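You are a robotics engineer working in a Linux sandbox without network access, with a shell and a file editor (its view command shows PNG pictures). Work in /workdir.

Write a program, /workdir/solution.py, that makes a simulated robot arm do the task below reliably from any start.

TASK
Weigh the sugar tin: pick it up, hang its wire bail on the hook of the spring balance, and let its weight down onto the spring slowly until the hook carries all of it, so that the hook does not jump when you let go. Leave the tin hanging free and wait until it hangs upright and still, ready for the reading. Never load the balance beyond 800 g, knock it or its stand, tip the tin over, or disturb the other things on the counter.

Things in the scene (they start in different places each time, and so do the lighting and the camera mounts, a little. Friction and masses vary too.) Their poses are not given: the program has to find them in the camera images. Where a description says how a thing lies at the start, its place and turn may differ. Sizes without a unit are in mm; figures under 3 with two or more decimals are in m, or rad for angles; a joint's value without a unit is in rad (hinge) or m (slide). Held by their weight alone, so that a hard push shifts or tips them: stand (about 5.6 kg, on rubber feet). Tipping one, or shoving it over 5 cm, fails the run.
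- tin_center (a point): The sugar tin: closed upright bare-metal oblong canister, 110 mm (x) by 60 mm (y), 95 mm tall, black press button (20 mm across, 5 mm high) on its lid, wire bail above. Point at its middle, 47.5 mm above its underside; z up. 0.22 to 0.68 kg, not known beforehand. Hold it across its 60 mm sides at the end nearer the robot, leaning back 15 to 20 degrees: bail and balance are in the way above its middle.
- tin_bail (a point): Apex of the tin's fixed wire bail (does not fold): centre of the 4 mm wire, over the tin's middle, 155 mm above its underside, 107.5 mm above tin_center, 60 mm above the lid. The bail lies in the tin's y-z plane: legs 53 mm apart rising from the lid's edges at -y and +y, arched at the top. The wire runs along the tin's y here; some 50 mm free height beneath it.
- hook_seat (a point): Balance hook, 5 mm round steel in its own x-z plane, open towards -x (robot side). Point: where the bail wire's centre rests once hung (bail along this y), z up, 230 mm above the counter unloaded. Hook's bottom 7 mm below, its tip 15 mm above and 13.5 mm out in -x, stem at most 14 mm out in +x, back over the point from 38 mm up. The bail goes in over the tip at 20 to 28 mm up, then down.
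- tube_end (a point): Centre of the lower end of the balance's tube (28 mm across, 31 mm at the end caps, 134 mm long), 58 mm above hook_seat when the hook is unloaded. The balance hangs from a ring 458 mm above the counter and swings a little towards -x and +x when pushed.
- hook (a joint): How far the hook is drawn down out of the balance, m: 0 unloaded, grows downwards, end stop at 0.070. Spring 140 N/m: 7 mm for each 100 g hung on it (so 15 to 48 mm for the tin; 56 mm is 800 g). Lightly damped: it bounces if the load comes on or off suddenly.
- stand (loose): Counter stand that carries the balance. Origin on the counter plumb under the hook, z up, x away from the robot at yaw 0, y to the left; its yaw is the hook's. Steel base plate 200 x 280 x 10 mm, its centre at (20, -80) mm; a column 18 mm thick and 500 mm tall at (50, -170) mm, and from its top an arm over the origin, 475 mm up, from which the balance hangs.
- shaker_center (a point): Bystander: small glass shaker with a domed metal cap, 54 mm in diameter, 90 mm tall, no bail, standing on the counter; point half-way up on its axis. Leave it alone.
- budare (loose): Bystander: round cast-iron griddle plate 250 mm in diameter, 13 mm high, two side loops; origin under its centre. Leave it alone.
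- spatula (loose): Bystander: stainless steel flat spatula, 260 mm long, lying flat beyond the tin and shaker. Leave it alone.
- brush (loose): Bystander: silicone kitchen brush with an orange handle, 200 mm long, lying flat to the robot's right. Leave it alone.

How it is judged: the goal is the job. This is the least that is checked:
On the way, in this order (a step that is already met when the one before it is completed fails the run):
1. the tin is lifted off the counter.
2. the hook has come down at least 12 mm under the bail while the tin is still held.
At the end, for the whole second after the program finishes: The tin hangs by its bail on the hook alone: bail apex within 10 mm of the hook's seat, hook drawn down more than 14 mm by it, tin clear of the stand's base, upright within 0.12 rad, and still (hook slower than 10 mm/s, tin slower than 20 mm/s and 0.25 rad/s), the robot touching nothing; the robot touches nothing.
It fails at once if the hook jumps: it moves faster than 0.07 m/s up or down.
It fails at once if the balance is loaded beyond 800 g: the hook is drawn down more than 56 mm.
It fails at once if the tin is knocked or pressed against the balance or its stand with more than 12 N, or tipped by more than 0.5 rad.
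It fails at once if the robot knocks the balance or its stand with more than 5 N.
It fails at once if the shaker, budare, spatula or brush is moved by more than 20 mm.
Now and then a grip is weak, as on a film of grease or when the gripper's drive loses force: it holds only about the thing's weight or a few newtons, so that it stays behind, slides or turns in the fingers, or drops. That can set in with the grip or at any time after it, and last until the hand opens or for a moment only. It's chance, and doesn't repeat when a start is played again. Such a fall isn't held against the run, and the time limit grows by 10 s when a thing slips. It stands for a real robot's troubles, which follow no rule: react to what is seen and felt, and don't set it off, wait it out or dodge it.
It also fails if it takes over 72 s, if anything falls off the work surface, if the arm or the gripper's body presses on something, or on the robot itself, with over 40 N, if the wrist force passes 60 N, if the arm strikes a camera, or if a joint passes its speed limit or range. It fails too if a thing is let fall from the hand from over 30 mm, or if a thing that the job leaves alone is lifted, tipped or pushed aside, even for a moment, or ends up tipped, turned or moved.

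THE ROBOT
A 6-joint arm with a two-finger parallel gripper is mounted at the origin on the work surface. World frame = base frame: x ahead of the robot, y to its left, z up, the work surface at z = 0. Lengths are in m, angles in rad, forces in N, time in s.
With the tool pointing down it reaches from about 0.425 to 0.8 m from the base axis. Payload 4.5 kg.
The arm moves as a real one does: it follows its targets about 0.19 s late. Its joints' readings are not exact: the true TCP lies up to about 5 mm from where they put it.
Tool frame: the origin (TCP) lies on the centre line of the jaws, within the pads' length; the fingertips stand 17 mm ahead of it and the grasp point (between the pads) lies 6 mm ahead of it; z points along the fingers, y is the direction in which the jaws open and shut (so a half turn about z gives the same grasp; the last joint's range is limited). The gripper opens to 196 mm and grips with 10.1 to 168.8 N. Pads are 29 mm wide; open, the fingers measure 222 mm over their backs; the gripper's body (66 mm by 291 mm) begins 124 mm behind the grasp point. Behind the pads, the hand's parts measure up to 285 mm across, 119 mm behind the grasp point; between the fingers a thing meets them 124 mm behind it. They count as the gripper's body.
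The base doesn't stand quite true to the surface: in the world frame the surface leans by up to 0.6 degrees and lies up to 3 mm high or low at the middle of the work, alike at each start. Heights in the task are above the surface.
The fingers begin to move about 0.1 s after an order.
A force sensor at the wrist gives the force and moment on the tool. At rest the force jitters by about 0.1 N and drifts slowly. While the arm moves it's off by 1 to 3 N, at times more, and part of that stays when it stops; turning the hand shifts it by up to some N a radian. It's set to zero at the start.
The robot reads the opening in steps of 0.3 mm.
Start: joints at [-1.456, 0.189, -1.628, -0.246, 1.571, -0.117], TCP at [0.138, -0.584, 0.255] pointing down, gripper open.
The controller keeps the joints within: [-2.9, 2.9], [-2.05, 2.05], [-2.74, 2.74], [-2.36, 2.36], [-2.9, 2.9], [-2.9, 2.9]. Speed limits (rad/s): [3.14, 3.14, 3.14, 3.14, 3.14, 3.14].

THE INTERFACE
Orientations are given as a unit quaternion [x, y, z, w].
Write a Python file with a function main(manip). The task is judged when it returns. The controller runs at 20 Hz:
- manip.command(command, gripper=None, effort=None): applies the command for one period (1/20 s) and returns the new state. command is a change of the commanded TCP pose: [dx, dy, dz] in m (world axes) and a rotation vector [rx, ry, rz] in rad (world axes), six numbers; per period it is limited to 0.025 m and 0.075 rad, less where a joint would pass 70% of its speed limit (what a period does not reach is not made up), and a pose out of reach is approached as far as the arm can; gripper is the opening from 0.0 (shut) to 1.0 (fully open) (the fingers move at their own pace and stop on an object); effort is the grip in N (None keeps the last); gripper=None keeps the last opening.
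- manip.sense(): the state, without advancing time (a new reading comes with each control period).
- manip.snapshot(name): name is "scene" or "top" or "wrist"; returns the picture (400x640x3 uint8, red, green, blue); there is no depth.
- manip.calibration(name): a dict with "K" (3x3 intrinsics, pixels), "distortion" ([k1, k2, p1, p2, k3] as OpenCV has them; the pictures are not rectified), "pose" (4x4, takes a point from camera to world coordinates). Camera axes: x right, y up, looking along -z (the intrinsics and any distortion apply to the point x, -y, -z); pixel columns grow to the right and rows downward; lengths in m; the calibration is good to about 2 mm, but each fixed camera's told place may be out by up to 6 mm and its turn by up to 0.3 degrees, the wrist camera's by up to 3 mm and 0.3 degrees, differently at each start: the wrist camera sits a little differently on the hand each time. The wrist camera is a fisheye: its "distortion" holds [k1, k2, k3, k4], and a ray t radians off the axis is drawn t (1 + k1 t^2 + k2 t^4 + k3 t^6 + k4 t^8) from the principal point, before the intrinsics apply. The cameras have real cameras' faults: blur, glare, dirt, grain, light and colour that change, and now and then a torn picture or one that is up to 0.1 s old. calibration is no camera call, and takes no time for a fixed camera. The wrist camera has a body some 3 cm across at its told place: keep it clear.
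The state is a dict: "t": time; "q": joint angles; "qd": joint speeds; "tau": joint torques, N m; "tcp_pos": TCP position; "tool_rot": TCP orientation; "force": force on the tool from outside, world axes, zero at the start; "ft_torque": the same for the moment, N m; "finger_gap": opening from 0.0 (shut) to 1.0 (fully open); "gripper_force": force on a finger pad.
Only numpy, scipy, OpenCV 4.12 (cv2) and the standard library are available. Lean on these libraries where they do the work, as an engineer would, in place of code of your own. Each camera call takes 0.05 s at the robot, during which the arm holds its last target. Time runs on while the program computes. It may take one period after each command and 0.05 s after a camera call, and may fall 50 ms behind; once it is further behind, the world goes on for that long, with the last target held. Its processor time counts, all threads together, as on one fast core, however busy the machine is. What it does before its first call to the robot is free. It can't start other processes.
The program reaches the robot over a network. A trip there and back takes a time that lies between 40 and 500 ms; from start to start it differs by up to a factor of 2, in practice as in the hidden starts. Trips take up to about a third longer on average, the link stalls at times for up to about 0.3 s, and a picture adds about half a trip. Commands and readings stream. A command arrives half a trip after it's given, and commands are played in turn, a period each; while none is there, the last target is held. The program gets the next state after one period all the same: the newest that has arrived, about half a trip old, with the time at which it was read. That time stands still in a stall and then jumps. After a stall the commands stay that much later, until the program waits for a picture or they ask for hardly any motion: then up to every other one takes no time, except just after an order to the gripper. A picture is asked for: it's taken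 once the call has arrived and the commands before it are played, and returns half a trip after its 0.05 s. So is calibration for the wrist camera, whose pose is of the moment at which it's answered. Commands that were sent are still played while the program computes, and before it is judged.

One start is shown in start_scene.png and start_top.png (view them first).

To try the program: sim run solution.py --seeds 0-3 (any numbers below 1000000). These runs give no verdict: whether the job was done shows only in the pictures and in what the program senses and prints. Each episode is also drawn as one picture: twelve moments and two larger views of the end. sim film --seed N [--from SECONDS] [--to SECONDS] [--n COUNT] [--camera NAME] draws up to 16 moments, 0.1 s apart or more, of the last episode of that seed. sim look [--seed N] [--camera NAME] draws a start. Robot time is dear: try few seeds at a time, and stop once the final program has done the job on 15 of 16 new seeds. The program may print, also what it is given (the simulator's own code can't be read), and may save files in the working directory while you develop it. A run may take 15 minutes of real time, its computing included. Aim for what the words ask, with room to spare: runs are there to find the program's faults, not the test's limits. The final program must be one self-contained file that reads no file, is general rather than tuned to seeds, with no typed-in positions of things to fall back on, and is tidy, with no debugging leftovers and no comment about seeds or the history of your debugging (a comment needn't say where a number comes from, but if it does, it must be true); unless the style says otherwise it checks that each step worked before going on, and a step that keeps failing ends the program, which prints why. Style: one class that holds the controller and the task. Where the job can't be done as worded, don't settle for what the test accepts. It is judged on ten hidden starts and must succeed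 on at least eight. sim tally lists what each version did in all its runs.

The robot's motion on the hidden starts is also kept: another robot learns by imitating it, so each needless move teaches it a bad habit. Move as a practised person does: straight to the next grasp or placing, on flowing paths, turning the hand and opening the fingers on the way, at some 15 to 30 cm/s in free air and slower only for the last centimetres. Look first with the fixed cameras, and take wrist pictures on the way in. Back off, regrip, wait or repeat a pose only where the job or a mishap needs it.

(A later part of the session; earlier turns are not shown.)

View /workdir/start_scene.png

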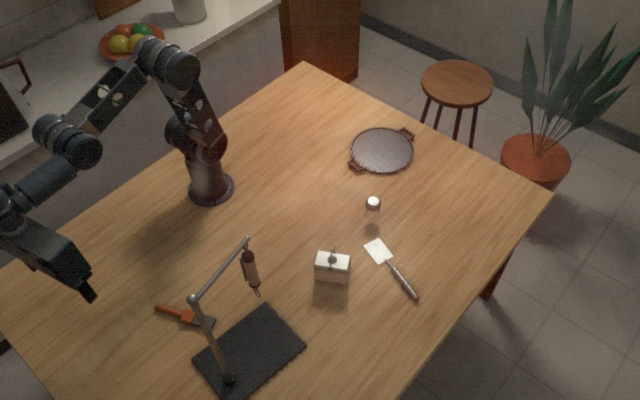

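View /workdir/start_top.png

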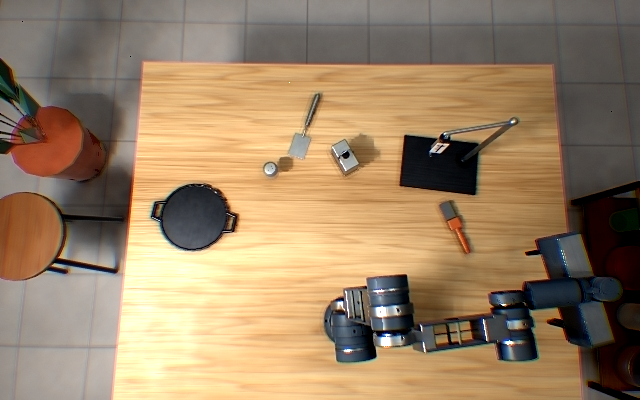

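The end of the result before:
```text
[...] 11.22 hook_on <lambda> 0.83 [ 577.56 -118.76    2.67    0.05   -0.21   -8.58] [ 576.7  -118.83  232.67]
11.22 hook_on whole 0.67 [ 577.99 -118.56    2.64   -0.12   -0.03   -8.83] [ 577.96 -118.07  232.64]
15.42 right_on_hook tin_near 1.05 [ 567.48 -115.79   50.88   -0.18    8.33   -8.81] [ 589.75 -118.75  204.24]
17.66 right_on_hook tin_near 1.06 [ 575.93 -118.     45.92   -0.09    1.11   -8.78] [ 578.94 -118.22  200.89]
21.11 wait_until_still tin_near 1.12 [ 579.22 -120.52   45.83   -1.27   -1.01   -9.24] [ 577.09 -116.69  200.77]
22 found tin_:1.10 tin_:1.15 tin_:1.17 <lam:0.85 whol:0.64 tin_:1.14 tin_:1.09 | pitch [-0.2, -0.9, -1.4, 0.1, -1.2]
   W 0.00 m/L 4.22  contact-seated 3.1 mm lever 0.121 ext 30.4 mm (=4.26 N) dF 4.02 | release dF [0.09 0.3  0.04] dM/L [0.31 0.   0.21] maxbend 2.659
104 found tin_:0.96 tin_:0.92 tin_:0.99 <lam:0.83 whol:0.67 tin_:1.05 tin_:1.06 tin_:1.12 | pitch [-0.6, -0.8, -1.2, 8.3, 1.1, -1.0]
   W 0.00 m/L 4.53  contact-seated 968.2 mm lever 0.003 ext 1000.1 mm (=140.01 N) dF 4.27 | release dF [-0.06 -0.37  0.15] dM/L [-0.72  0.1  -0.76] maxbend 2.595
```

```bash
cd /workdir && awk 'length>120' solution.py; wc -l solution.py; OMP_NUM_THREADS=1 timeout 3000 python3 t6.py | tail -15
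```

```bash
cd /workdir && sed -n 1,420p solution.py
```

```bash
cd /workdir && sed -n 420,900p solution.py
```

```text
975 solution.py
0.72 0.59 0.75 tight 0.01936730831587595 0.023999999999999973 0.19358810661649478 True
tight 0.01871378112329366 0.02399999999999993 0.2678805189901285 False
tight 0.02308212641265564 0.023999999999999966 0.2324188834199749 False
tight 0.018532175488470762 0.024000000000000028 0.23262845823270406 False
tight 0.02136465818869225 0.023999999999999987 0.3016189177517456 False
tight 0.04549597637148995 0.024000000000000028 0.16069237472154418 True
Counter({(True, 0): 458, (False, 0): 78, (False, -8): 4, (False, 8): 4, (False, -16): 3}) 0.44481842999999976
```

```text
"""Weigh the sugar tin: hang it on the spring balance and leave it hanging still.

The fixed cameras find the tin and the stand, and the wrist camera refines both by
fitting edge models. The moment at the wrist tells what the tin weighs, and later how
much of that the hook has taken over.

A hand pose is [x, y, z, yaw, lean]: the grasp point, the heading of the hand and the
angle by which it leans back from vertical. The wrist camera always faces outwards.
Poses of things are 4x4 matrices, with their origin in the middle of their underside.
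"""
from contextlib import suppress
from itertools import product
from types import SimpleNamespace

import cv2
import numpy as np
from numpy.linalg import inv, norm
from scipy.interpolate import BSpline
from scipy.ndimage import gaussian_filter1d, maximum_filter
from scipy.spatial.transform import Rotation

cv2.setNumThreads(1)

PERIOD = 0.05
TIME_LIMIT = 72.0

# Arm and hand
SHOULDER_HEIGHT, SHOULDER_OFFSET = 0.2644, 0.0701
UPPER_ARM, FOREARM, WRIST_LINK, TOOL_LENGTH = 0.3739, 0.3106, 0.2244, 0.3006
ELBOW_RANGE = (0.5, 2.725)
GRASP_AHEAD = 0.006
HAND_MOMENT = 2.66                                       # of the hand's own weight, held level
STROKE = 0.196
OPENING = 0.088
GRIP, LIGHT_GRIP = 90.0, 10.1
HAND_BOXES = np.array([                                  # centre, half size; tool frame
    [(0, 0, -0.164), (0.033, 0.146, 0.051)],             # body
    [(0, 0, -0.050), (0.020, 0.065, 0.067)],             # fingers
    [(0.065, -0.022, -0.228), (0.017, 0.017, 0.017)],    # camera
    [(0, 0, -0.290), (0.050, 0.050, 0.075)]])            # wrist

# Tin and balance
TIN_LENGTH, TIN_WIDTH, LID, APEX = 0.110, 0.060, 0.095, 0.155
SEAT, TUBE_END, SPRING = 0.230, 0.288, 140.0
PLATE_LOW, PLATE_HIGH = (-0.08, -0.22, 0.0), (0.12, 0.06, 0.010)
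GRASP = (-0.040, 0.0, 0.078)                             # on the tin
LEANS = (19, 18, 17, 20)                                 # degrees, best first
LOOK_BACK = 0.075                                        # the wrist picture before the grasp
TURNED = 0.03                                            # more pitch than this is a slip
LEVER = 0.125                                            # from the wrist sensor to the held tin
STIFFNESS = SPRING * LEVER                               # wrist moment per metre of hook travel
HOOK_VIEW = (-0.043, 0.0, 0.038)                         # bail apex, from the seat
HOOK_ENTRY = [(-0.027, 0, 0.031), (-0.012, 0, 0.027), (-0.002, 0, 0.020), (0, 0, 0.013), (0, 0, 0.008)]


class Failure(Exception):
    """The job cannot go on."""


class Mishap(Exception):
    """A step went wrong, and the tin has to be picked up anew."""


# ---------------------------------------------------------------- geometry

def pose(position=(0, 0, 0), rotvec=(0, 0, 0)):
    T = np.eye(4)
    T[:3, :3] = cv2.Rodrigues(np.asarray(rotvec, float))[0]
    T[:3, 3] = position
    return T


def upright(position, yaw):
    return pose(position, (0, 0, yaw))


def yaw_of(T):
    return np.arctan2(-T[0, 1], T[1, 1])


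def tilt_of(T):
    return np.arccos(min(T[2, 2], 1.0))


def pitch_of(T):
    """How far a thing's far end dips."""
    return np.arctan2(-T[2, 0], T[2, 2])


def pitched(T, angle, pivot):
    return T @ pose(pivot) @ pose(rotvec=(0, angle, 0)) @ pose(-np.array(pivot))


def apply(T, points):
    return np.asarray(points) @ T[:3, :3].T + T[:3, 3]


def tool_pose(hand):
    """TCP matrix of a hand pose, or one for each of many."""
    hand = np.asarray(hand)
    T = np.zeros(hand.shape[:-1] + (4, 4))
    T[..., :3, :3] = Rotation.from_euler("ZY", hand[..., 3:] * (1, -1)).as_matrix() * (1, -1, -1)
    T[..., :3, 3] = hand[..., :3] - GRASP_AHEAD * T[..., :3, 2]
    T[..., 3, 3] = 1
    return T


def hand_pose(T):
    return np.r_[apply(T, (0, 0, GRASP_AHEAD)), np.arctan2(T[0, 1], -T[1, 1]), np.arcsin(T[2, 0])]


def moved(hand, step):
    return hand + np.r_[step, 0, 0]


def backed_off(hand, distance):
    return moved(hand, -distance * tool_pose(hand)[:3, 2])


def arm_angles(hands):
    """Base turn, shoulder pitch, elbow bend and wrist pitch along a path."""
    T = tool_pose(hands)
    wrist = T[:, :3, 3] - TOOL_LENGTH * T[:, :3, 2]
    turn = np.arctan2(wrist[:, 1], wrist[:, 0]) - np.arcsin(
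        np.minimum(SHOULDER_OFFSET / norm(wrist[:, :2], axis=1), 1))
    out = np.c_[np.cos(turn), np.sin(turn), 0 * turn]
    link = np.arctan2((T[:, :3, 2] * out).sum(1), -T[:, 2, 2])
    r = (wrist * out).sum(1) - WRIST_LINK * np.cos(link)
    z = wrist[:, 2] - WRIST_LINK * np.sin(link) - SHOULDER_HEIGHT
    bend = np.arccos(np.clip((r * r + z * z - UPPER_ARM ** 2 - FOREARM ** 2) / (2 * UPPER_ARM * FOREARM), -1, 1))
    shoulder = np.arctan2(r, z) - np.arctan2(FOREARM * np.sin(bend), UPPER_ARM + FOREARM * np.cos(bend))
    return np.c_[turn, shoulder, bend, np.pi / 2 - link - shoulder - bend]


def reachable(hands):
    bend = arm_angles(np.atleast_2d(hands))[:, 2]
    return ELBOW_RANGE[0] < bend.min() and bend.max() < ELBOW_RANGE[1]


def clearance(frames, boxes, spheres):
    """For each frame, the least distance from its boxes to the spheres [x, y, z, radius]."""
    local = (spheres[:, :3] - frames[:, None, :3, 3]) @ frames[:, :3, :3]
    outside = np.maximum(np.abs(local[:, :, None] - boxes[:, 0]) - boxes[:, 1], 0)
    return (norm(outside, axis=-1).min(2) - spheres[:, 3]).min(1)


def beads(T, a, b, radius, count):
    return np.c_[apply(T, np.linspace(a, b, count)), np.full(count, radius)]


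def spline(controls, count):
    degree = min(2, len(controls) - 1)
    knots = np.r_[[0] * degree, np.linspace(0, 1, len(controls) - degree + 1), [1] * degree]
    return BSpline(knots, np.array(controls), degree)(np.linspace(0, 1, count))


# ---------------------------------------------------------------- edge models
# A model maps the eye's place, in the thing's frame, to edge samples [point, tangent].

def polyline(points, step):
    parts = []
    for a, b in zip(np.array(points[:-1], float), np.array(points[1:], float)):
        count = max(2, int(norm(b - a) / step))
        share = (np.arange(count)[:, None] + 0.5) / count
        parts.append(np.c_[a + share * (b - a), np.tile((b - a) / norm(b - a), (count, 1))])
    return np.vstack(parts)


def rectangle(low, high, z, step):
    return polyline([(low[0], low[1], z), (high[0], low[1], z), (high[0], high[1], z),
                     (low[0], high[1], z), (low[0], low[1], z)], step)


def ring(z, radius, count, start=0.0, stop=2 * np.pi):
    a = start + (stop - start) * (np.arange(count) + 0.5) / count
    return np.c_[radius * np.cos(a), radius * np.sin(a), np.full(count, z), -np.sin(a), np.cos(a), 0 * a]


def rod(eye, axis, radius):
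    side = np.cross(axis[:, 3:], axis[:, :3] - eye)
    side = np.c_[radius * side / norm(side, axis=1, keepdims=True), 0 * side]
    return np.vstack([axis + side, axis - side])


def ball(eye, centre, radius, count):
    sight = (eye - centre) / norm(eye - centre)
    across = np.cross(sight, (0, 1, 0))
    across /= norm(across)
    axes = np.array([across, np.cross(sight, across), sight])
    edge = ring(0, radius, count)
    return np.c_[edge[:, :3] @ axes + centre, edge[:, 3:] @ axes]


def box(eye, low, high, step):
    """The edges of a box that border on a face turned to the eye."""
    parts = []
    for axis, i, j in product(range(3), (0, 1), (0, 1)):
        u, v = (axis + 1) % 3, (axis + 2) % 3
        a = np.array(low, float)
        a[u], a[v] = (low, high)[i][u], (low, high)[j][v]
        if (2 * i - 1) * (eye[u] - a[u]) > 0 or (2 * j - 1) * (eye[v] - a[v]) > 0:
            b = a.copy()
            b[axis] = high[axis]
            parts.append(polyline([a, b], step))
    return np.vstack(parts)


ARCH = np.linspace(0, np.pi, 8)
BAIL = polyline([(0, 0.0265, 0.105),
                 *np.c_[0 * ARCH, 0.0265 * np.cos(ARCH), APEX - 0.0265 * (np.sin(ARCH).max() - np.sin(ARCH))],
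                 (0, -0.0265, 0.105)], 0.0025)
LID_EDGES = np.vstack([ring(LID, 0.0153, 60), ring(LID + 0.005, 0.0098, 16),
                       *(polyline([(-0.05, y, 0.0925), (0.05, y, 0.0925)], 0.005) for y in (-0.03, 0.03)),
                       *(polyline([(x, -0.024, 0.0925), (x, 0.024, 0.0925)], 0.003) for x in (-0.055, 0.055))])
LID_OUTLINE = np.vstack([rectangle((-0.055, -0.03), (0.055, 0.03), LID, 0.004), ring(LID, 0.0125, 16)])
PLATE_EDGES = rectangle(PLATE_LOW, PLATE_HIGH, PLATE_HIGH[2], 0.008)
COLUMN = polyline([(0.05, -0.17, 0.04), (0.05, -0.17, 0.45)], 0.012)
STAND_ARM = polyline([(0.05, -0.17, 0.475), (0, 0, 0.475)], 0.015)
HOOK_STEM = polyline([(0.0115, 0, 0.248), (0.0115, 0, 0.237),
                      (0.008, 0, 0.229), (0, 0, 0.2255)], 0.002)
TUBE_EDGES = np.vstack([ring(TUBE_END, 0.0153, 24, np.pi - 0.8, np.pi + 0.8),
                        polyline([(-0.018, -0.0168, 0.33), (-0.018, -0.0168, 0.3015),
                                  (-0.018, 0.0168, 0.3015), (-0.018, 0.0168, 0.33)], 0.0015)])


def tin_far(eye):
    return np.vstack([box(eye, (-0.055, -0.03, 0), (0.055, 0.03, LID), 0.012), ring(LID, 0.0125, 14)])


def bail_near(eye):
    return rod(eye, BAIL, 0.002)


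def tin_near(eye):
    return np.vstack([LID_EDGES, bail_near(eye)])


def shaker_far(eye):
    return ball(eye, np.array([0, 0, 0.075]), 0.024, 24)


def stand_far(eye):
    return np.vstack([PLATE_EDGES[::2], rod(eye, COLUMN[::2], 0.009), rod(eye, STAND_ARM, 0.006)])


def base_near(eye):
    return np.vstack([PLATE_EDGES, rod(eye, COLUMN, 0.009)])


def balance_near(eye):
    return np.vstack([TUBE_EDGES, rod(eye, HOOK_STEM, 0.0025),
                      ball(eye, np.array([-0.0135, 0, SEAT + 0.0125]), 0.0026, 16)])


# ---------------------------------------------------------------- vision

def directions(colour):
    """Edge direction as a vector of the doubled angle, whose length levels off at 1."""
    gx, gy = cv2.Sobel(colour, -1, 1, 0, scale=1 / 8), cv2.Sobel(colour, -1, 0, 1, scale=1 / 8)
    xx, yy, xy = (cv2.transform(a * b, np.full((1, 3), 1 / 3)) for a, b in ((gx, gx), (gy, gy), (gx, gy)))
    strength = xx + yy + 30.0
    return np.dstack([(xx - yy) / strength, 2 * xy / strength])


def make_view(image, lens, camera, rows):
    """A picture with its camera; only the first `rows` rows show the scene."""
    gain = 190 / max(np.percentile(image[:rows:4, ::4], 85), 20)
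    colour = cv2.GaussianBlur(image.astype(np.float32) * np.float32(gain), (0, 0), 0.7)
    return SimpleNamespace(colour=colour, directions=directions(colour), camera=camera, rows=rows,
                           K=np.asarray(lens["K"]), distortion=np.asarray(lens["distortion"]))


def project(view, points):
    """Pixels of world points, through a fisheye or a lens with radial distortion."""
    local = (points - view.camera[:3, 3]) @ view.camera[:3, :3]
    xy = local[..., :2] * (1, -1) / np.maximum(-local[..., 2:], 1e-3)
    r = norm(xy, axis=-1, keepdims=True) + 1e-9
    if len(view.distortion) == 4:
        angle = np.arctan(r)
        xy = xy * angle / r * np.polyval(np.r_[view.distortion[::-1], 1], angle ** 2)
    else:
        xy = xy * np.polyval(np.r_[view.distortion[[4, 1, 0]], 1], np.minimum(r * r, 0.8))
    return xy * np.diag(view.K)[:2] + view.K[:2, 2]


def sample(image, pixels):
    return cv2.remap(image, pixels.astype(np.float32), None, cv2.INTER_LINEAR, borderMode=cv2.BORDER_REPLICATE)


def draw_model(view, model, T):
    """The model's points that fall in the picture, with their pixels and unit tangents there."""
    edges = model(apply(inv(T), view.camera[:3, 3]))
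    pixels = project(view, apply(T, edges[:, :3]))
    along = project(view, apply(T, edges[:, :3] + 1e-3 * edges[:, 3:])) - pixels
    along /= norm(along, axis=1, keepdims=True) + 1e-9
    seen = np.all((pixels > 2) & (pixels < (view.colour.shape[1] - 3, view.rows)), axis=1)
    return edges[seen, :3], pixels[seen], along[seen]


def score_shifts(view, model, T, span, step):
    """How well the picture's edges agree with the model on a grid of level shifts."""
    offsets = np.arange(-span, span + step / 2, step)
    shifts = np.stack(np.meshgrid(offsets, offsets, [0.0], indexing="ij"), -1).reshape(-1, 3)
    points, _, along = draw_model(view, model, T)
    if len(points) < 10:
        return shifts, np.zeros((len(offsets),) * 2)
    found = sample(view.directions, project(view, apply(T, points) + shifts[:, None]))
    angle = 2 * np.arctan2(along[:, 1], along[:, 0])
    scores = -(found[..., 0] @ np.cos(angle) + found[..., 1] @ np.sin(angle)) / len(angle)
    return shifts, scores.reshape(len(offsets), -1)


def agreement(view, model, T):
    return score_shifts(view, model, T, 0, 1)[1].item()


def seek(view, model, starts, span, step):
    """The best level shift of any of the start poses, and its score."""
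    results = []
    for T in starts:
        shifts, scores = score_shifts(view, model, T, span, step)
        results.append((pose(shifts[scores.argmax()]) @ T, scores.max()))
    return max(results, key=lambda result: result[1])


def propose(view, outline, step, yaws, count):
    """Likely poses of a level outline within reach, by template matching on its plane."""
    xs, ys = np.arange(0.2, 0.95, step), np.arange(-0.65, 0.65, step)
    plane = np.stack(np.meshgrid(xs, ys, outline[:1, 2], indexing="ij"), -1)[:, :, 0]
    field = cv2.GaussianBlur(directions(sample(view.colour, project(view, plane))), (0, 0), 0.7)
    half = int(norm(outline[:, :2], axis=1).max() / step) + 2
    field = np.pad(field, ((half, half), (half, half), (0, 0)))
    scores = []
    for yaw in yaws:
        T = upright((0, 0, 0), yaw)
        cells = np.round(apply(T, outline[:, :3]) / step).astype(int) + half
        angle = 2 * np.arctan2(*apply(T, outline[:, 3:]).T[:2])
        template = np.zeros((2 * half + 1, 2 * half + 1, 2), np.float32)
        template[cells[:, 0], cells[:, 1]] = -np.c_[np.cos(angle), np.sin(angle)]
        scores.append(cv2.matchTemplate(field, template, cv2.TM_CCORR))
    best, which = np.max(scores, 0), np.argmax(scores, 0)
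    peaks = sorted(zip(*np.nonzero(best == maximum_filter(best, 13))), key=lambda cell: -best[cell])
    return [upright((xs[i], ys[j], 0), yaws[which[i, j]]) for i, j in peaks[:count]]


def locate(views, model, proposals, slack, turns=(0.0,)):
    """The proposal that the views support best, refined: its pose in each view, and the mean score.

    The views may disagree by `slack` cells of 3 mm.
    """
    def support(T):
        return sum(maximum_filter(score_shifts(view, model, T, 0.018, 0.003)[1], slack + 1) for view in views).max()

    best = max(proposals, key=support)
    options = [[seek(view, model, [best @ upright((0, 0, 0), turn)], 0.016, 0.002) for view in views]
               for turn in turns]
    poses, scores = zip(*max(options, key=lambda option: sum(score for _, score in option)))
    return poses, np.mean(scores)


def nearest_edges(view, pixels, along, reach):
    """Distance across each model edge to the likeliest edge in the picture, and trust in that edge."""
    across = along[:, ::-1] * (1, -1)
    steps = np.arange(-reach - 1, reach + 1.01, 0.5)
    profile = sum(sample(view.colour, (pixels + k * along)[:, None] + steps[:, None] * across[:, None])
                  for k in (-1.5, 0, 1.5)) / 3
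    slope = norm(profile[:, 2:] - profile[:, :-2], axis=2) / np.sqrt(3)
    steps, left, mid, right = steps[2:-2], slope[:, :-2], slope[:, 1:-1], slope[:, 2:]
    merit = np.where((mid >= left) & (mid >= right), mid * np.exp(-(steps / reach) ** 2), 0)
    peak = np.arange(len(pixels)), merit.argmax(1)
    left, mid, right = left[peak], mid[peak], right[peak]
    offset = steps[peak[1]] + np.clip(0.25 * (left - right) / np.minimum(left - 2 * mid + right, -1e-6), -1, 1)
    return across, offset, (merit[peak] > 0) * mid ** 2 / (mid ** 2 + 36)


def fit(view, model, start, spread, pivot, reaches):
    """Robust fit of a model's pose to the picture's edges, looking ever fewer pixels (`reaches`) around them.

    `spread` is how far the pose is expected to be from `start`, in shift and in turn about `pivot`.
    """
    def placed(x):
        return start @ pose(pivot) @ pose(x[:3], x[3:]) @ pose(-np.array(pivot))

    x, prior = np.zeros(6), np.array(spread, float) ** -2
    for reach in reaches:
        points, pixels, along = draw_model(view, model, placed(x))
        if len(points) < 20:
            return start
        across, offset, trust = nearest_edges(view, pixels, along, reach)
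        J = np.stack([((project(view, apply(placed(x + 1e-5 * d), points)) - pixels) * across).sum(1) / 1e-5
                      for d in np.eye(6)], 1)
        change = np.zeros(6)
        for _ in range(4):
            weight = trust / (1 + (4 * (J @ change - offset) / reach) ** 2)
            change = np.linalg.solve(J.T @ (weight[:, None] * J) + np.diag(prior),
                                     J.T @ (weight * offset) - prior * x)
        x += change
    return placed(x)


def fit_tin(view, starts, span, spread, least=0.64):
    """Pose of the tin in a wrist picture, near one of the start poses; None if it agrees less than `least`."""
    start, _ = seek(view, tin_near, starts, span, 0.0012)
    starts = [pitched(start, angle, (0, 0, LID)) for angle in np.linspace(-0.09, 0.09, 13)]
    start, _ = seek(view, tin_near, starts, 0.0012, 0.0006)
    tin = fit(view, tin_near, start, spread, (0, 0, LID), (3, 3, 2, 2, 1.5))
    return tin if agreement(view, tin_near, tin) + agreement(view, bail_near, tin) > least else None


def unhidden(model, view, T, tin):
    """The model, near the pose T, without the part that the held tin and the fingers hide."""
    corners = [(x, s * y, LID) for x, y in ((0.058, 0.036), (-0.03, 0.04), (-0.07, 0.085)) for s in (-1, 1)]
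    hull = cv2.convexHull(project(view, apply(tin, corners)).astype(np.float32))
    pixels = project(view, apply(T, model(apply(inv(T), view.camera[:3, 3]))[:, :3]))
    keep = np.array([cv2.pointPolygonTest(hull, (float(u), float(v)), False) < 0 for u, v in pixels])
    return lambda eye: model(eye)[keep]


def texture(view):
    """A grey picture of local contrast alone, which flickering light leaves unchanged."""
```

```text
    """A grey picture of local contrast alone, which flickering light leaves unchanged."""
    grey = np.log(view.colour.mean(2) + 10)
    return np.uint8(np.clip(128 + 150 * (grey - cv2.GaussianBlur(grey, (0, 0), 3)), 0, 255))


def motion(pictures, outline):
    """How many pixels the corners within an outline move over a series of grey pictures."""
    mask = cv2.fillConvexPoly(np.zeros_like(pictures[-1]), cv2.convexHull(outline.astype(np.int32)), 1)
    corners = cv2.goodFeaturesToTrack(pictures[-1], 16, 0.03, 8, mask=cv2.dilate(mask, np.ones((7, 7))))
    if corners is None:
        return np.inf
    flows = [cv2.calcOpticalFlowPyrLK(pictures[-1], picture, corners, None, winSize=(13, 13), maxLevel=2)[0]
             for picture in pictures[:-1]]
    return max(np.percentile(norm(flow - corners, axis=-1), 65) for flow in flows)


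class TinWeigher:
    """The controller and the task."""

    def __init__(self, manip):
        self.manip = manip
        self.state = manip.sense()
        self.target = hand_pose(self.tool())
        self.lens = manip.calibration("wrist")
        self.mount = inv(self.tool()) @ self.lens["pose"]
        self.stand = self.tin = self.first_place = self.shaker = self.scene = None
        self.hanging = None     # pose of the tin once the hook carries it
        self.corrections = np.zeros((2, 3))     # of the fixed cameras' places
        self.held = None        # pose of the tin in the tool frame
        self.moment = None      # what the tin's weight adds to the wrist moment

    # ------------------------------------------------------------ controller

    def tool(self):
        return pose(self.state["tcp_pos"], Rotation.from_quat(self.state["tool_rot"]).as_rotvec())

    def gap(self):
        return self.state["finger_gap"] * STROKE

    def step(self, hand, opening=None, effort=None):
        old, new = tool_pose(self.target), tool_pose(hand)
        turn = Rotation.from_matrix(new[:3, :3] @ old[:3, :3].T).as_rotvec()
        self.state = self.manip.command(np.r_[new[:3, 3] - old[:3, 3], turn], effort=effort,
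                                        gripper=None if opening is None else opening / STROKE)
        self.target = np.array(hand)

    def hold(self, seconds, **gripper):
        for _ in range(round(seconds / PERIOD)):
            self.step(self.target, **gripper)

    def move(self, controls, speed, ramp=0.5, opening=None, stop=None):
        """Glide along a spline to the last control pose. Brakes and returns False as soon as `stop` holds."""
        path = spline([self.target, *controls], 200)
        delta = np.diff(path, axis=0)
        pace = np.max([norm(delta[:, :3], axis=1) / speed, norm(delta[:, 3:], axis=1) / 0.9,
                       np.abs(np.diff(arm_angles(path), axis=0)).max(1) / 1.3], axis=0)
        clock = np.r_[0, np.cumsum(gaussian_filter1d(pace, 4, mode="nearest"))]
        window = np.hanning(round(ramp / PERIOD) + 2)[1:-1]
        ticks = np.convolve(np.ones(max(1, int(np.ceil(clock[-1] / PERIOD)))), window)
        time, throttle = 0.0, 1.0
        for tick in clock[-1] * ticks / ticks.sum():
            if throttle < 1 or (stop and stop()):
                throttle -= 0.25
            if throttle <= 0:
                break
            time += throttle * tick
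            self.step([np.interp(time, clock, column) for column in path.T], opening)
        return throttle == 1

    def settle(self, count):
        """Wait for the arm to stand still. Returns the mean load over `count` fresh readings."""
        loads = []
        self.hold(0.25)
        for _ in range(40):
            before = self.state["t"]
            self.hold(PERIOD)
            if self.state["t"] > before and np.abs(self.state["qd"]).max() < 0.012 and self.arrived():
                loads.append(self.load())
            if len(loads) == count:
                return np.mean(loads, axis=0)
        self.target = hand_pose(self.tool())
        return self.load()

    def arrived(self):
        return norm(hand_pose(self.tool())[:3] - self.target[:3]) < 0.002

    def load(self):
        """Downward force on the hand, and the moment about the line of the jaws."""
        return np.array([-self.state["force"][2], -self.state["ft_torque"] @ self.tool()[:3, 1]])

    def picture(self, name):
        image = self.manip.snapshot(name)
        self.state = self.manip.sense()
        if name == "wrist":
            return make_view(image, self.lens, self.tool() @ self.mount, 245)
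        lens = self.manip.calibration(name)
        return make_view(image, lens, np.array(lens["pose"]), len(image) - 3)

    # ------------------------------------------------------------ seeing

    def fixed_views(self):
        views = [self.picture("top"), self.picture("scene")]
        for view, correction in zip(views, self.corrections):
            view.camera[:3, 3] += correction
        return views

    def survey(self):
        """Find the stand, the tin and the shaker in the fixed cameras, which are made to agree on the stand."""
        for _ in range(3):
            views = self.fixed_views()
            proposals = [T for view in views
                         for T in propose(view, PLATE_EDGES, 0.008, np.radians(np.arange(-60, 61, 4)), 2)]
            stands, score = locate(views, stand_far, proposals, 6, np.radians(np.arange(-4, 4.1, 1)))
            if score < 0.4:
                continue
            self.stand = upright(np.mean(stands, 0)[:3, 3], yaw_of(stands[0]))
            for view, seen, correction in zip(views, stands, self.corrections):
                view.camera[:3, 3] += self.stand[:3, 3] - seen[:3, 3]
                correction += self.stand[:3, 3] - seen[:3, 3]
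            if self.find_tin(views):
                self.find_shaker(views)
                self.first_place, self.scene = self.tin, views[1]
                return
        raise Failure("the fixed cameras show no stand, or no upright tin")

    def find_tin(self, views):
        proposals = [T for view in views
                     for T in propose(view, LID_OUTLINE, 0.004, np.radians(np.arange(-90, 90, 7.5)), 6)]
        tins, score = locate(views, tin_far, proposals, 2, np.radians(np.arange(-4.5, 4.6, 1.5)))
        place, yaw = np.mean(tins, 0)[:3, 3], yaw_of(tins[0])
        bearing = np.arctan2(place[1], place[0])
        self.tin = upright(place, bearing + (yaw - bearing + np.pi / 2) % np.pi - np.pi / 2)
        return score > 0.25

    def find_shaker(self, views):
        proposals = [T for view in views for T in propose(view, ring(0.075, 0.024, 32), 0.004, [0.0], 6)
                     if norm(T[:2, 3] - self.tin[:2, 3]) > 0.06]
        shakers, score = locate(views, shaker_far, proposals, 2)
        self.shaker = np.mean(shakers, 0)[:3, 3] if score > 0.4 else None

    def see_standing_tin(self, turns=(-0.12, -0.06, 0, 0.06, 0.12)):
        """Refine the pose of the tin on the counter with the wrist camera."""
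        starts = [self.tin @ upright((0, 0, 0), turn) for turn in turns]
        for span in (0.016, 0.016, 0.04):
            tin = fit_tin(self.picture("wrist"), starts, span, (0.01, 0.01, 0.005, 0.005, 0.01, 0.05))
            if tin is not None:
                self.tin = upright(apply(tin, (0, 0, LID)) - (0, 0, LID), yaw_of(tin))
                return
        raise Mishap("the wrist camera does not find the tin")

    def see_held_tin(self):
        """Update how the tin sits in the fingers, where it can slide and turn. Returns the picture."""
        pads = apply(inv(self.held), (0, 0, GRASP_AHEAD))
        for span, drops, least in ((0.006, [0], 0.76), (0.010, [0, 0.012], 0.72), (0.012, [0, 0.008, 0.02], 0.62)):
            view = self.picture("wrist")
            expected = self.tool() @ self.held
            starts = [pitched(pose((0, 0, -drop)) @ expected, pitch - pitch_of(expected), pads)
                      for pitch in np.arange(-0.02, 1.1, 0.06) for drop in drops]
            tin = fit_tin(view, starts, span, (0.01, 0.01, 0.005, 0.005, 0.03, 0.03), least)
            if tin is not None:
                level = upright(apply(tin, (0, 0, APEX)) - (0, 0, APEX), yaw_of(tin))
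                pitch = pitch_of(tin) if pitch_of(tin) > TURNED else 0.0
                self.held = inv(self.tool()) @ pitched(level, pitch, (0, 0, APEX))
                return view
        raise Mishap("the tin is no longer to be seen in the fingers")

    def see_hook(self):
        """Refine the pose of the stand, from the same wrist picture as that of the held tin."""
        for _ in range(3):
            view = self.see_held_tin()
            self.check_grip()
            base = unhidden(base_near, view, self.stand, self.tool() @ self.held)

            def whole(eye):
                return np.vstack([base(eye), balance_near(eye)])

            starts = [self.stand @ upright((0, 0, 0), turn) for turn in np.radians([-2, 0, 2])]
            stand, _ = seek(view, base, starts, 0.018, 0.0015)
            stand = fit(view, base, stand, (0.01, 0.01, 0.01, 0.01, 0.01, 0.05), (0, 0, 0), (5, 3, 2))
            # The plate says little about the stand's tilt; where the tube is seen settles that.
            balance, _ = seek(view, balance_near, [stand], 0.008, 0.0005)
            dx, dy, _ = apply(inv(stand), balance[:3, 3]) / TUBE_END
            stand = fit(view, whole, stand @ pose(rotvec=(-dy, dx, 0)), (0.01, 0.01, 0.01, 0.02, 0.02, 0.05),
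                        (0, 0, SEAT), (4, 3, 2, 1.5))
            if min(agreement(view, base, stand), agreement(view, balance_near, stand)) > 0.3:
                self.stand = upright(apply(stand, (0, 0, SEAT)) - (0, 0, SEAT), yaw_of(stand))
                return
        raise Mishap("the wrist camera does not find the hook")

    # ------------------------------------------------------------ planning

    def obstacles(self, with_tin=False):
        parts = [beads(self.stand, (0, 0, 0.238), (0, 0, 0.278), 0.016, 4),
                 beads(self.stand, (0, 0, 0.305), (0, 0, 0.470), 0.025, 9),
                 beads(self.stand, (0, 0, 0.475), (0.05, -0.17, 0.485), 0.015, 7),
                 beads(self.stand, (0.05, -0.17, 0.02), (0.05, -0.17, 0.50), 0.014, 16)]
        if with_tin:
            parts += [np.c_[apply(self.tin, BAIL[::4, :3]), np.full(len(BAIL[::4]), 0.004)],
                      beads(self.tin, (-0.03, 0, 0.06), (0.03, 0, 0.06), 0.04, 3)]
        return np.vstack(parts)

    def room(self, hands, with_tin=False):
        """Distance from the hand, and what it holds, to the stand (and the standing tin) at each pose."""
        tools, obstacles = tool_pose(np.atleast_2d(hands)), self.obstacles(with_tin)
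        room = clearance(tools, HAND_BOXES, obstacles)
        if self.held is not None:
            bail = np.array([[(0, 0, 0.126), (0.003, 0.029, 0.031)]])
            room = np.minimum(room, clearance(tools @ self.held, bail, obstacles))
        return room

    def route(self, lead_out, lead_in, with_tin=False):
        """Control poses from `lead_out` to `lead_in`, bowed just enough to clear the base and the stand."""
        straight = np.linspace([self.target, *lead_out][-1], lead_in[0], 4)[1:3]
        radius = norm(straight[:, :2], axis=1, keepdims=True)
        outward = straight[:, :2] / radius
        straight[:, :2] = outward * np.maximum(radius, 0.42)
        bows = [np.c_[out * outward, np.tile((rise, 0, 0), (2, 1))] for out, rise in
                sorted(product(np.arange(-0.12, 0.07, 0.02), (0, 0.04, 0.08)), key=norm)]
        detours = np.random.default_rng(0).normal(0, 1, (400, 2, 5))
        detours[..., 2] = np.abs(detours[..., 2])
        bows += [detour * (0.07, 0.12, 0.04, 0.3, 0) for detour in sorted(detours, key=norm)]
        best, most = None, -np.inf
        for bow in bows:
            controls = [*lead_out, *(straight + bow), *lead_in]
            path = spline([self.target, *controls], 50)
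            if not reachable(path[2:]) or norm(path[:, :2], axis=1).min() < 0.35:
                continue
            room = self.room(path, with_tin)
            wanted = np.minimum(0.045, np.min(
                [0.8 * room[end] + 0.15 * norm(path[:, :2] - path[end, :2], axis=1) for end in (0, -1)], axis=0))
            spare = (room - wanted).min()
            if spare >= 0:
                return controls
            merit = spare - 0.05 * norm(bow[:, :3])
            if merit > most and room.min() > min(0.008, 0.8 * room[0], 0.8 * room[-1]):
                best, most = controls, merit
        if best is None:
            raise Failure("there is no clear path past the stand")
        return best

    def side_step(self, hand):
        """Poses that lead from `hand` round the balance, if that is in the way of backing straight out."""
        ahead, left = upright((0, 0, 0), hand[3])[:3, :2].T
        away = left * np.sign(left @ (hand[:3] - self.stand[:3, 3]))
        for aside in np.arange(0, 0.15, 0.02):
            out = moved(hand, aside * away)
            back = moved(out, -0.14 * ahead + (0, 0, 0.05))
            if self.room(np.linspace(out, back, 8)).min() > (0.04 if aside else min(0.02, 0.8 * self.room(hand)[0])):
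                return [out, back] if aside else []
        return []

    def on_plate(self, spot):
        outline = apply(inv(self.stand) @ spot, rectangle((-0.062, -0.04), (0.062, 0.04), 0, 0.015)[:, :3])[:, :2]
        return np.all((outline > PLATE_LOW[:2]) & (outline < PLATE_HIGH[:2]), axis=1).any()

    def shaker_distance(self, spot):
        """From the shaker's axis to a tin at `spot` with the fingers round it."""
        if self.shaker is None:
            return np.inf
        return norm(np.maximum(np.abs(apply(inv(spot), self.shaker)[:2]) - (0.055, 0.045), 0))

    def first_grasp(self, tin, options, room=0.018):
        """The first (twist, lean), in degrees, that is within reach and leaves room to the balance."""
        for twist, lean in np.radians(options):
            hand = np.r_[apply(tin, GRASP), yaw_of(tin) + twist, lean]
            nearby = [hand, backed_off(hand, LOOK_BACK), moved(hand, (0, 0, 0.06)), moved(hand, (0, 0, 0.11))]
            if reachable(nearby) and self.room(nearby).min() > room:
                return hand
        return None

    def plan_grasp(self):
        """A grasp, and whether the tin can be hung with it. If not, it is good for shifting the tin."""
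        grasp = self.first_grasp(self.tin, [(0, lean) for lean in LEANS])
        if grasp is not None:
            return grasp, True
        options = product(range(-24, 25, 8), range(-6, 41, 2))
        grasp = self.first_grasp(self.tin, sorted(options, key=lambda o: 3 * abs(o[0]) + abs(o[1] - LEANS[0])))
        if grasp is None:
            raise Failure("the tin stands where the hand cannot grasp it")
        return grasp, False

    def free_spot(self, near, span=0.12):
        """A nearby patch, seen to be bare counter, where the tin can be grasped with the full lean."""
        def warmth(points):
            colour = sample(self.scene.colour, project(self.scene, points)[None])[0]
            return (colour[:, 0] - colour[:, 2]) / (colour.sum(1) + 1)

        def patch(x, y, count):
            return np.array(list(product(np.linspace(-x, x, count), np.linspace(-y, y, count), [0.0])))

        wood = np.median(warmth(apply(near, patch(0.2, 0.2, 15))))
        footprint, best, least = patch(0.065, 0.045, 13), None, np.inf
        for shift in sorted(patch(span, span, 25), key=norm):
            if norm(shift) > least:
                break
            spot = pose(shift) @ near
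            if self.on_plate(spot) or self.shaker_distance(spot) < 0.04:
                continue
            if self.shaker_distance(pose(shift / 2) @ near) < min(0.035, self.shaker_distance(near)):
                continue
            if self.first_grasp(spot @ pose((-0.004, 0, 0)), [(0, LEANS[0])], room=0.035) is None:
                continue
            points = np.vstack([apply(spot, footprint), apply(pose(shift / 2) @ near, footprint)])
            uncovered = np.any(np.abs(apply(inv(self.first_place), points)[:, :2]) > (0.058, 0.033), axis=1)
            cost = norm(shift) + 0.6 * np.mean(uncovered & (warmth(points) < 0.5 * wood))
            if cost < least:
                best, least = spot, cost
        if best is None:
            raise Failure("there is no free place to put the tin")
        return best

    def hand_for(self, tin):
        return hand_pose(tin @ inv(self.held))

    def hand_for_bail(self, offset):
        """The hand pose that holds the tin upright, its apex `offset` from the hook's seat."""
        return self.hand_for(self.stand @ pose(np.add(offset, (0, 0, SEAT - APEX))))

    # ------------------------------------------------------------ the task

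    def open_hand(self):
        self.held = None
        for _ in range(30):
            self.step(self.target, opening=OPENING)
            if self.gap() > TIN_WIDTH + 0.01:
                return
        raise Failure("the fingers do not open")

    def close_hand(self):
        """Grip the standing tin, which the jaws centre between them."""
        gaps = [self.gap()]
        for _ in range(30):
            self.step(self.target, opening=0.0, effort=GRIP)
            gaps.append(self.gap())
            if self.state["gripper_force"] > 0.8 * GRIP or max(gaps[-4:]) < TIN_WIDTH + 0.002:
                break
        self.tin = self.tin @ pose(apply(inv(self.tin), self.target[:3]) * (0, 1, 0))
        self.held = inv(tool_pose(self.target)) @ self.tin
        if self.dropped() or self.gap() > TIN_WIDTH + 0.002 + 0.035 * abs(self.target[3] - yaw_of(self.tin)):
            raise Mishap("the fingers did not close on the tin's sides")

    def dropped(self):
        return self.gap() < TIN_WIDTH - 0.008

    def grip_failing(self):
        return self.dropped() or self.state["gripper_force"] < 0.6 * GRIP

    def check_grip(self):
        if self.grip_failing():
            raise Mishap("the grip gave way")
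        if abs(pitch_of(self.tool() @ self.held)) > TURNED:
            raise Mishap("the tin turned in the fingers")
        if apply(inv(self.held), (0, 0, GRASP_AHEAD))[2] > LID - 0.006:
            raise Mishap("the tin slid down in the fingers")
        if apply(inv(self.held), self.mount[:3, 3])[0] > -0.042:
            raise Mishap("this grip would bring the camera too near the balance")

    def reach(self):
        """Bring the open fingers round the tin's near end, with a look from above on the way."""
        above = backed_off(self.plan_grasp()[0], LOOK_BACK)
        if norm(above[:3] - self.target[:3]) > 0.03:
            lead_in = self.side_step(above)[::-1]
            if not lead_in and self.room([backed_off(above, 0.035), above]).min() > 0.045:
                lead_in = [backed_off(above, 0.035)]
            self.move(self.route([], [*lead_in, above], with_tin=True), 0.30, 0.7, OPENING)
        self.hold(0.2)
        self.see_standing_tin()
        grasp, final = self.plan_grasp()
        self.move([backed_off(grasp, 0.04), grasp], 0.12)
        if not final:
            self.draw_out()

    def draw_out(self):
        """Shift a tin that cannot be grasped with the full lean, then lean the open hand round it."""
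        spot = self.free_spot(self.tin)
        twist = self.target[3] - yaw_of(self.tin)
        self.settle(1)
        self.close_hand()
        start, end = self.target, self.hand_for(spot)
        self.move([moved(start, (0, 0, 0.018)), moved(end, (0, 0, 0.018)), end], 0.09, 0.4)
        self.hold(0.15)
        self.open_hand()
        self.tin = spot
        self.see_standing_tin(np.arange(min(twist, 0) - 0.06, max(twist, 0) + 0.07, 0.06))
        grasp, final = self.plan_grasp()
        if not final:
            raise Mishap("the tin did not come along to its new place")
        self.move([grasp], 0.1, 0.4)

    def pick_up(self):
        """Grip the tin, lift it just clear of the counter and feel its weight."""
        empty = self.settle(6)
        self.close_hand()
        self.move([moved(self.target, (0, 0, 0.012))], 0.04, 0.3)
        weight, self.moment = self.settle(6) - empty
        self.see_held_tin()
        self.check_grip()
        if weight < 1.5 or (self.tool() @ self.held)[2, 3] < self.tin[2, 3] + 0.005:
            raise Mishap("the tin did not come up with the hand")
        if abs(self.moment / LEVER - weight) > 1.0:
            raise Mishap("force and moment disagree about the tin's weight")

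    def carry(self):
        """Lift the tin above the things on the counter and bring its bail before the hook."""
        view = self.hand_for_bail(HOOK_VIEW)
        rise = [np.r_[self.target[:2], view[2] + z, self.target[3:]] for z in (-0.07, -0.02, 0.005)]
        lead_in = [self.hand_for_bail(np.add(HOOK_VIEW, (-0.02, 0, 0))), view]
        if not self.move(self.route(rise + self.side_step(rise[-1]), lead_in), 0.22, 0.7, stop=self.grip_failing):
            raise Mishap("the grip gave way")

    def hook_on(self):
        """Pass the bail over the hook's tip. Returns the wrist moment that the hand would have without the tin."""
        empty = self.settle(6)[1] - self.moment
        self.see_hook()
        self.target = hand_pose(self.tool())
        self.move([self.hand_for_bail(offset) for offset in HOOK_ENTRY], 0.05, 0.3)
        return empty

    def let_down(self, empty):
        """Lower the tin until the wrist moment shows that the hook has taken its weight."""
        stretch = self.moment / STIFFNESS
        seated = self.hand_for_bail((0, 0, 0))[2]
        self.hanging = self.stand @ pose((0, 0, SEAT - APEX - stretch))
        level, levels, speed = seated - stretch, [], 0.0
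        while (left := self.target[2] - max(level, seated - 0.052)) > 0.0006:
            speed = min(speed + 0.004, 0.016 if self.target[2] > seated - 0.003 else 0.024, 0.002 + 3 * left)
            self.step(moved(self.target, (0, 0, -speed * PERIOD)))
            height, to_go = hand_pose(self.tool())[2], (self.load()[1] - empty) / STIFFNESS
            if to_go < 0.75 * stretch and height < seated + 0.004:
                levels.append(height - to_go)
                level = np.mean(levels[-10:])
            elif not levels and height < seated - 0.008 - 0.25 * stretch:
                raise Mishap("the bail missed the hook")

    def hand_over(self, empty):
        """Make sure that the tin is upright under the balance and that the hand carries none of it."""
        lean, moment = self.target[4], self.settle(6)[1]
        for attempt in range(3):
            if self.dropped() or not self.right_on_hook(again=attempt > 0):
                break
            moment = self.settle(6)[1]
        empty += HAND_MOMENT * (np.sin(self.target[4]) - np.sin(lean))
        for _ in range(4):
            if self.dropped() or abs(moment - empty) < 0.001 * STIFFNESS:
                return
            drop = np.clip(0.8 * (moment - empty) / STIFFNESS, -0.004, 0.004)
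            self.move([moved(self.target, (0, 0, -drop))], 0.01, 0.2)
            moment = self.settle(6)[1]
        if abs(moment - empty) > 0.002 * STIFFNESS:
            raise Failure("the hook does not take the tin's weight")

    def right_on_hook(self, again):
        """If the tin has turned in the fingers, bring it to where it would hang. Returns whether it had to."""
        with suppress(Mishap):
            self.see_held_tin()
        tin = self.tool() @ self.held
        aside = norm(apply(inv(self.hanging) @ tin, (0, 0, APEX))[:2])
        if pitch_of(tin) < TURNED and not (again and aside > 0.003):
            return False
        if aside > 0.045:
            raise Mishap("the bail missed the hook")
        hand = self.hand_for(self.hanging)
        while not reachable(hand) and hand[4] > self.target[4]:
            hand[4] -= 0.02
        self.move([hand], 0.012)
        return True

    def let_go(self):
        self.open_hand()
        self.move([backed_off(self.target, 0.08)], 0.15)

    def wait_until_still(self):
        """Watch the tin until it has stopped swinging, and check that it hangs upright from the hook."""
        self.settle(1)
        watched, deadline = [], min(self.state["t"] + 15, TIME_LIMIT - 3)
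        while not watched or self.state["t"] < deadline:
            view = self.picture("wrist")
            watched.append((self.state["t"], texture(view)))
            while len(watched) > 4 and watched[-1][0] - watched[1][0] > 0.7:
                watched.pop(0)
            if len(watched) < 4 or watched[-1][0] - watched[0][0] < 0.7:
```

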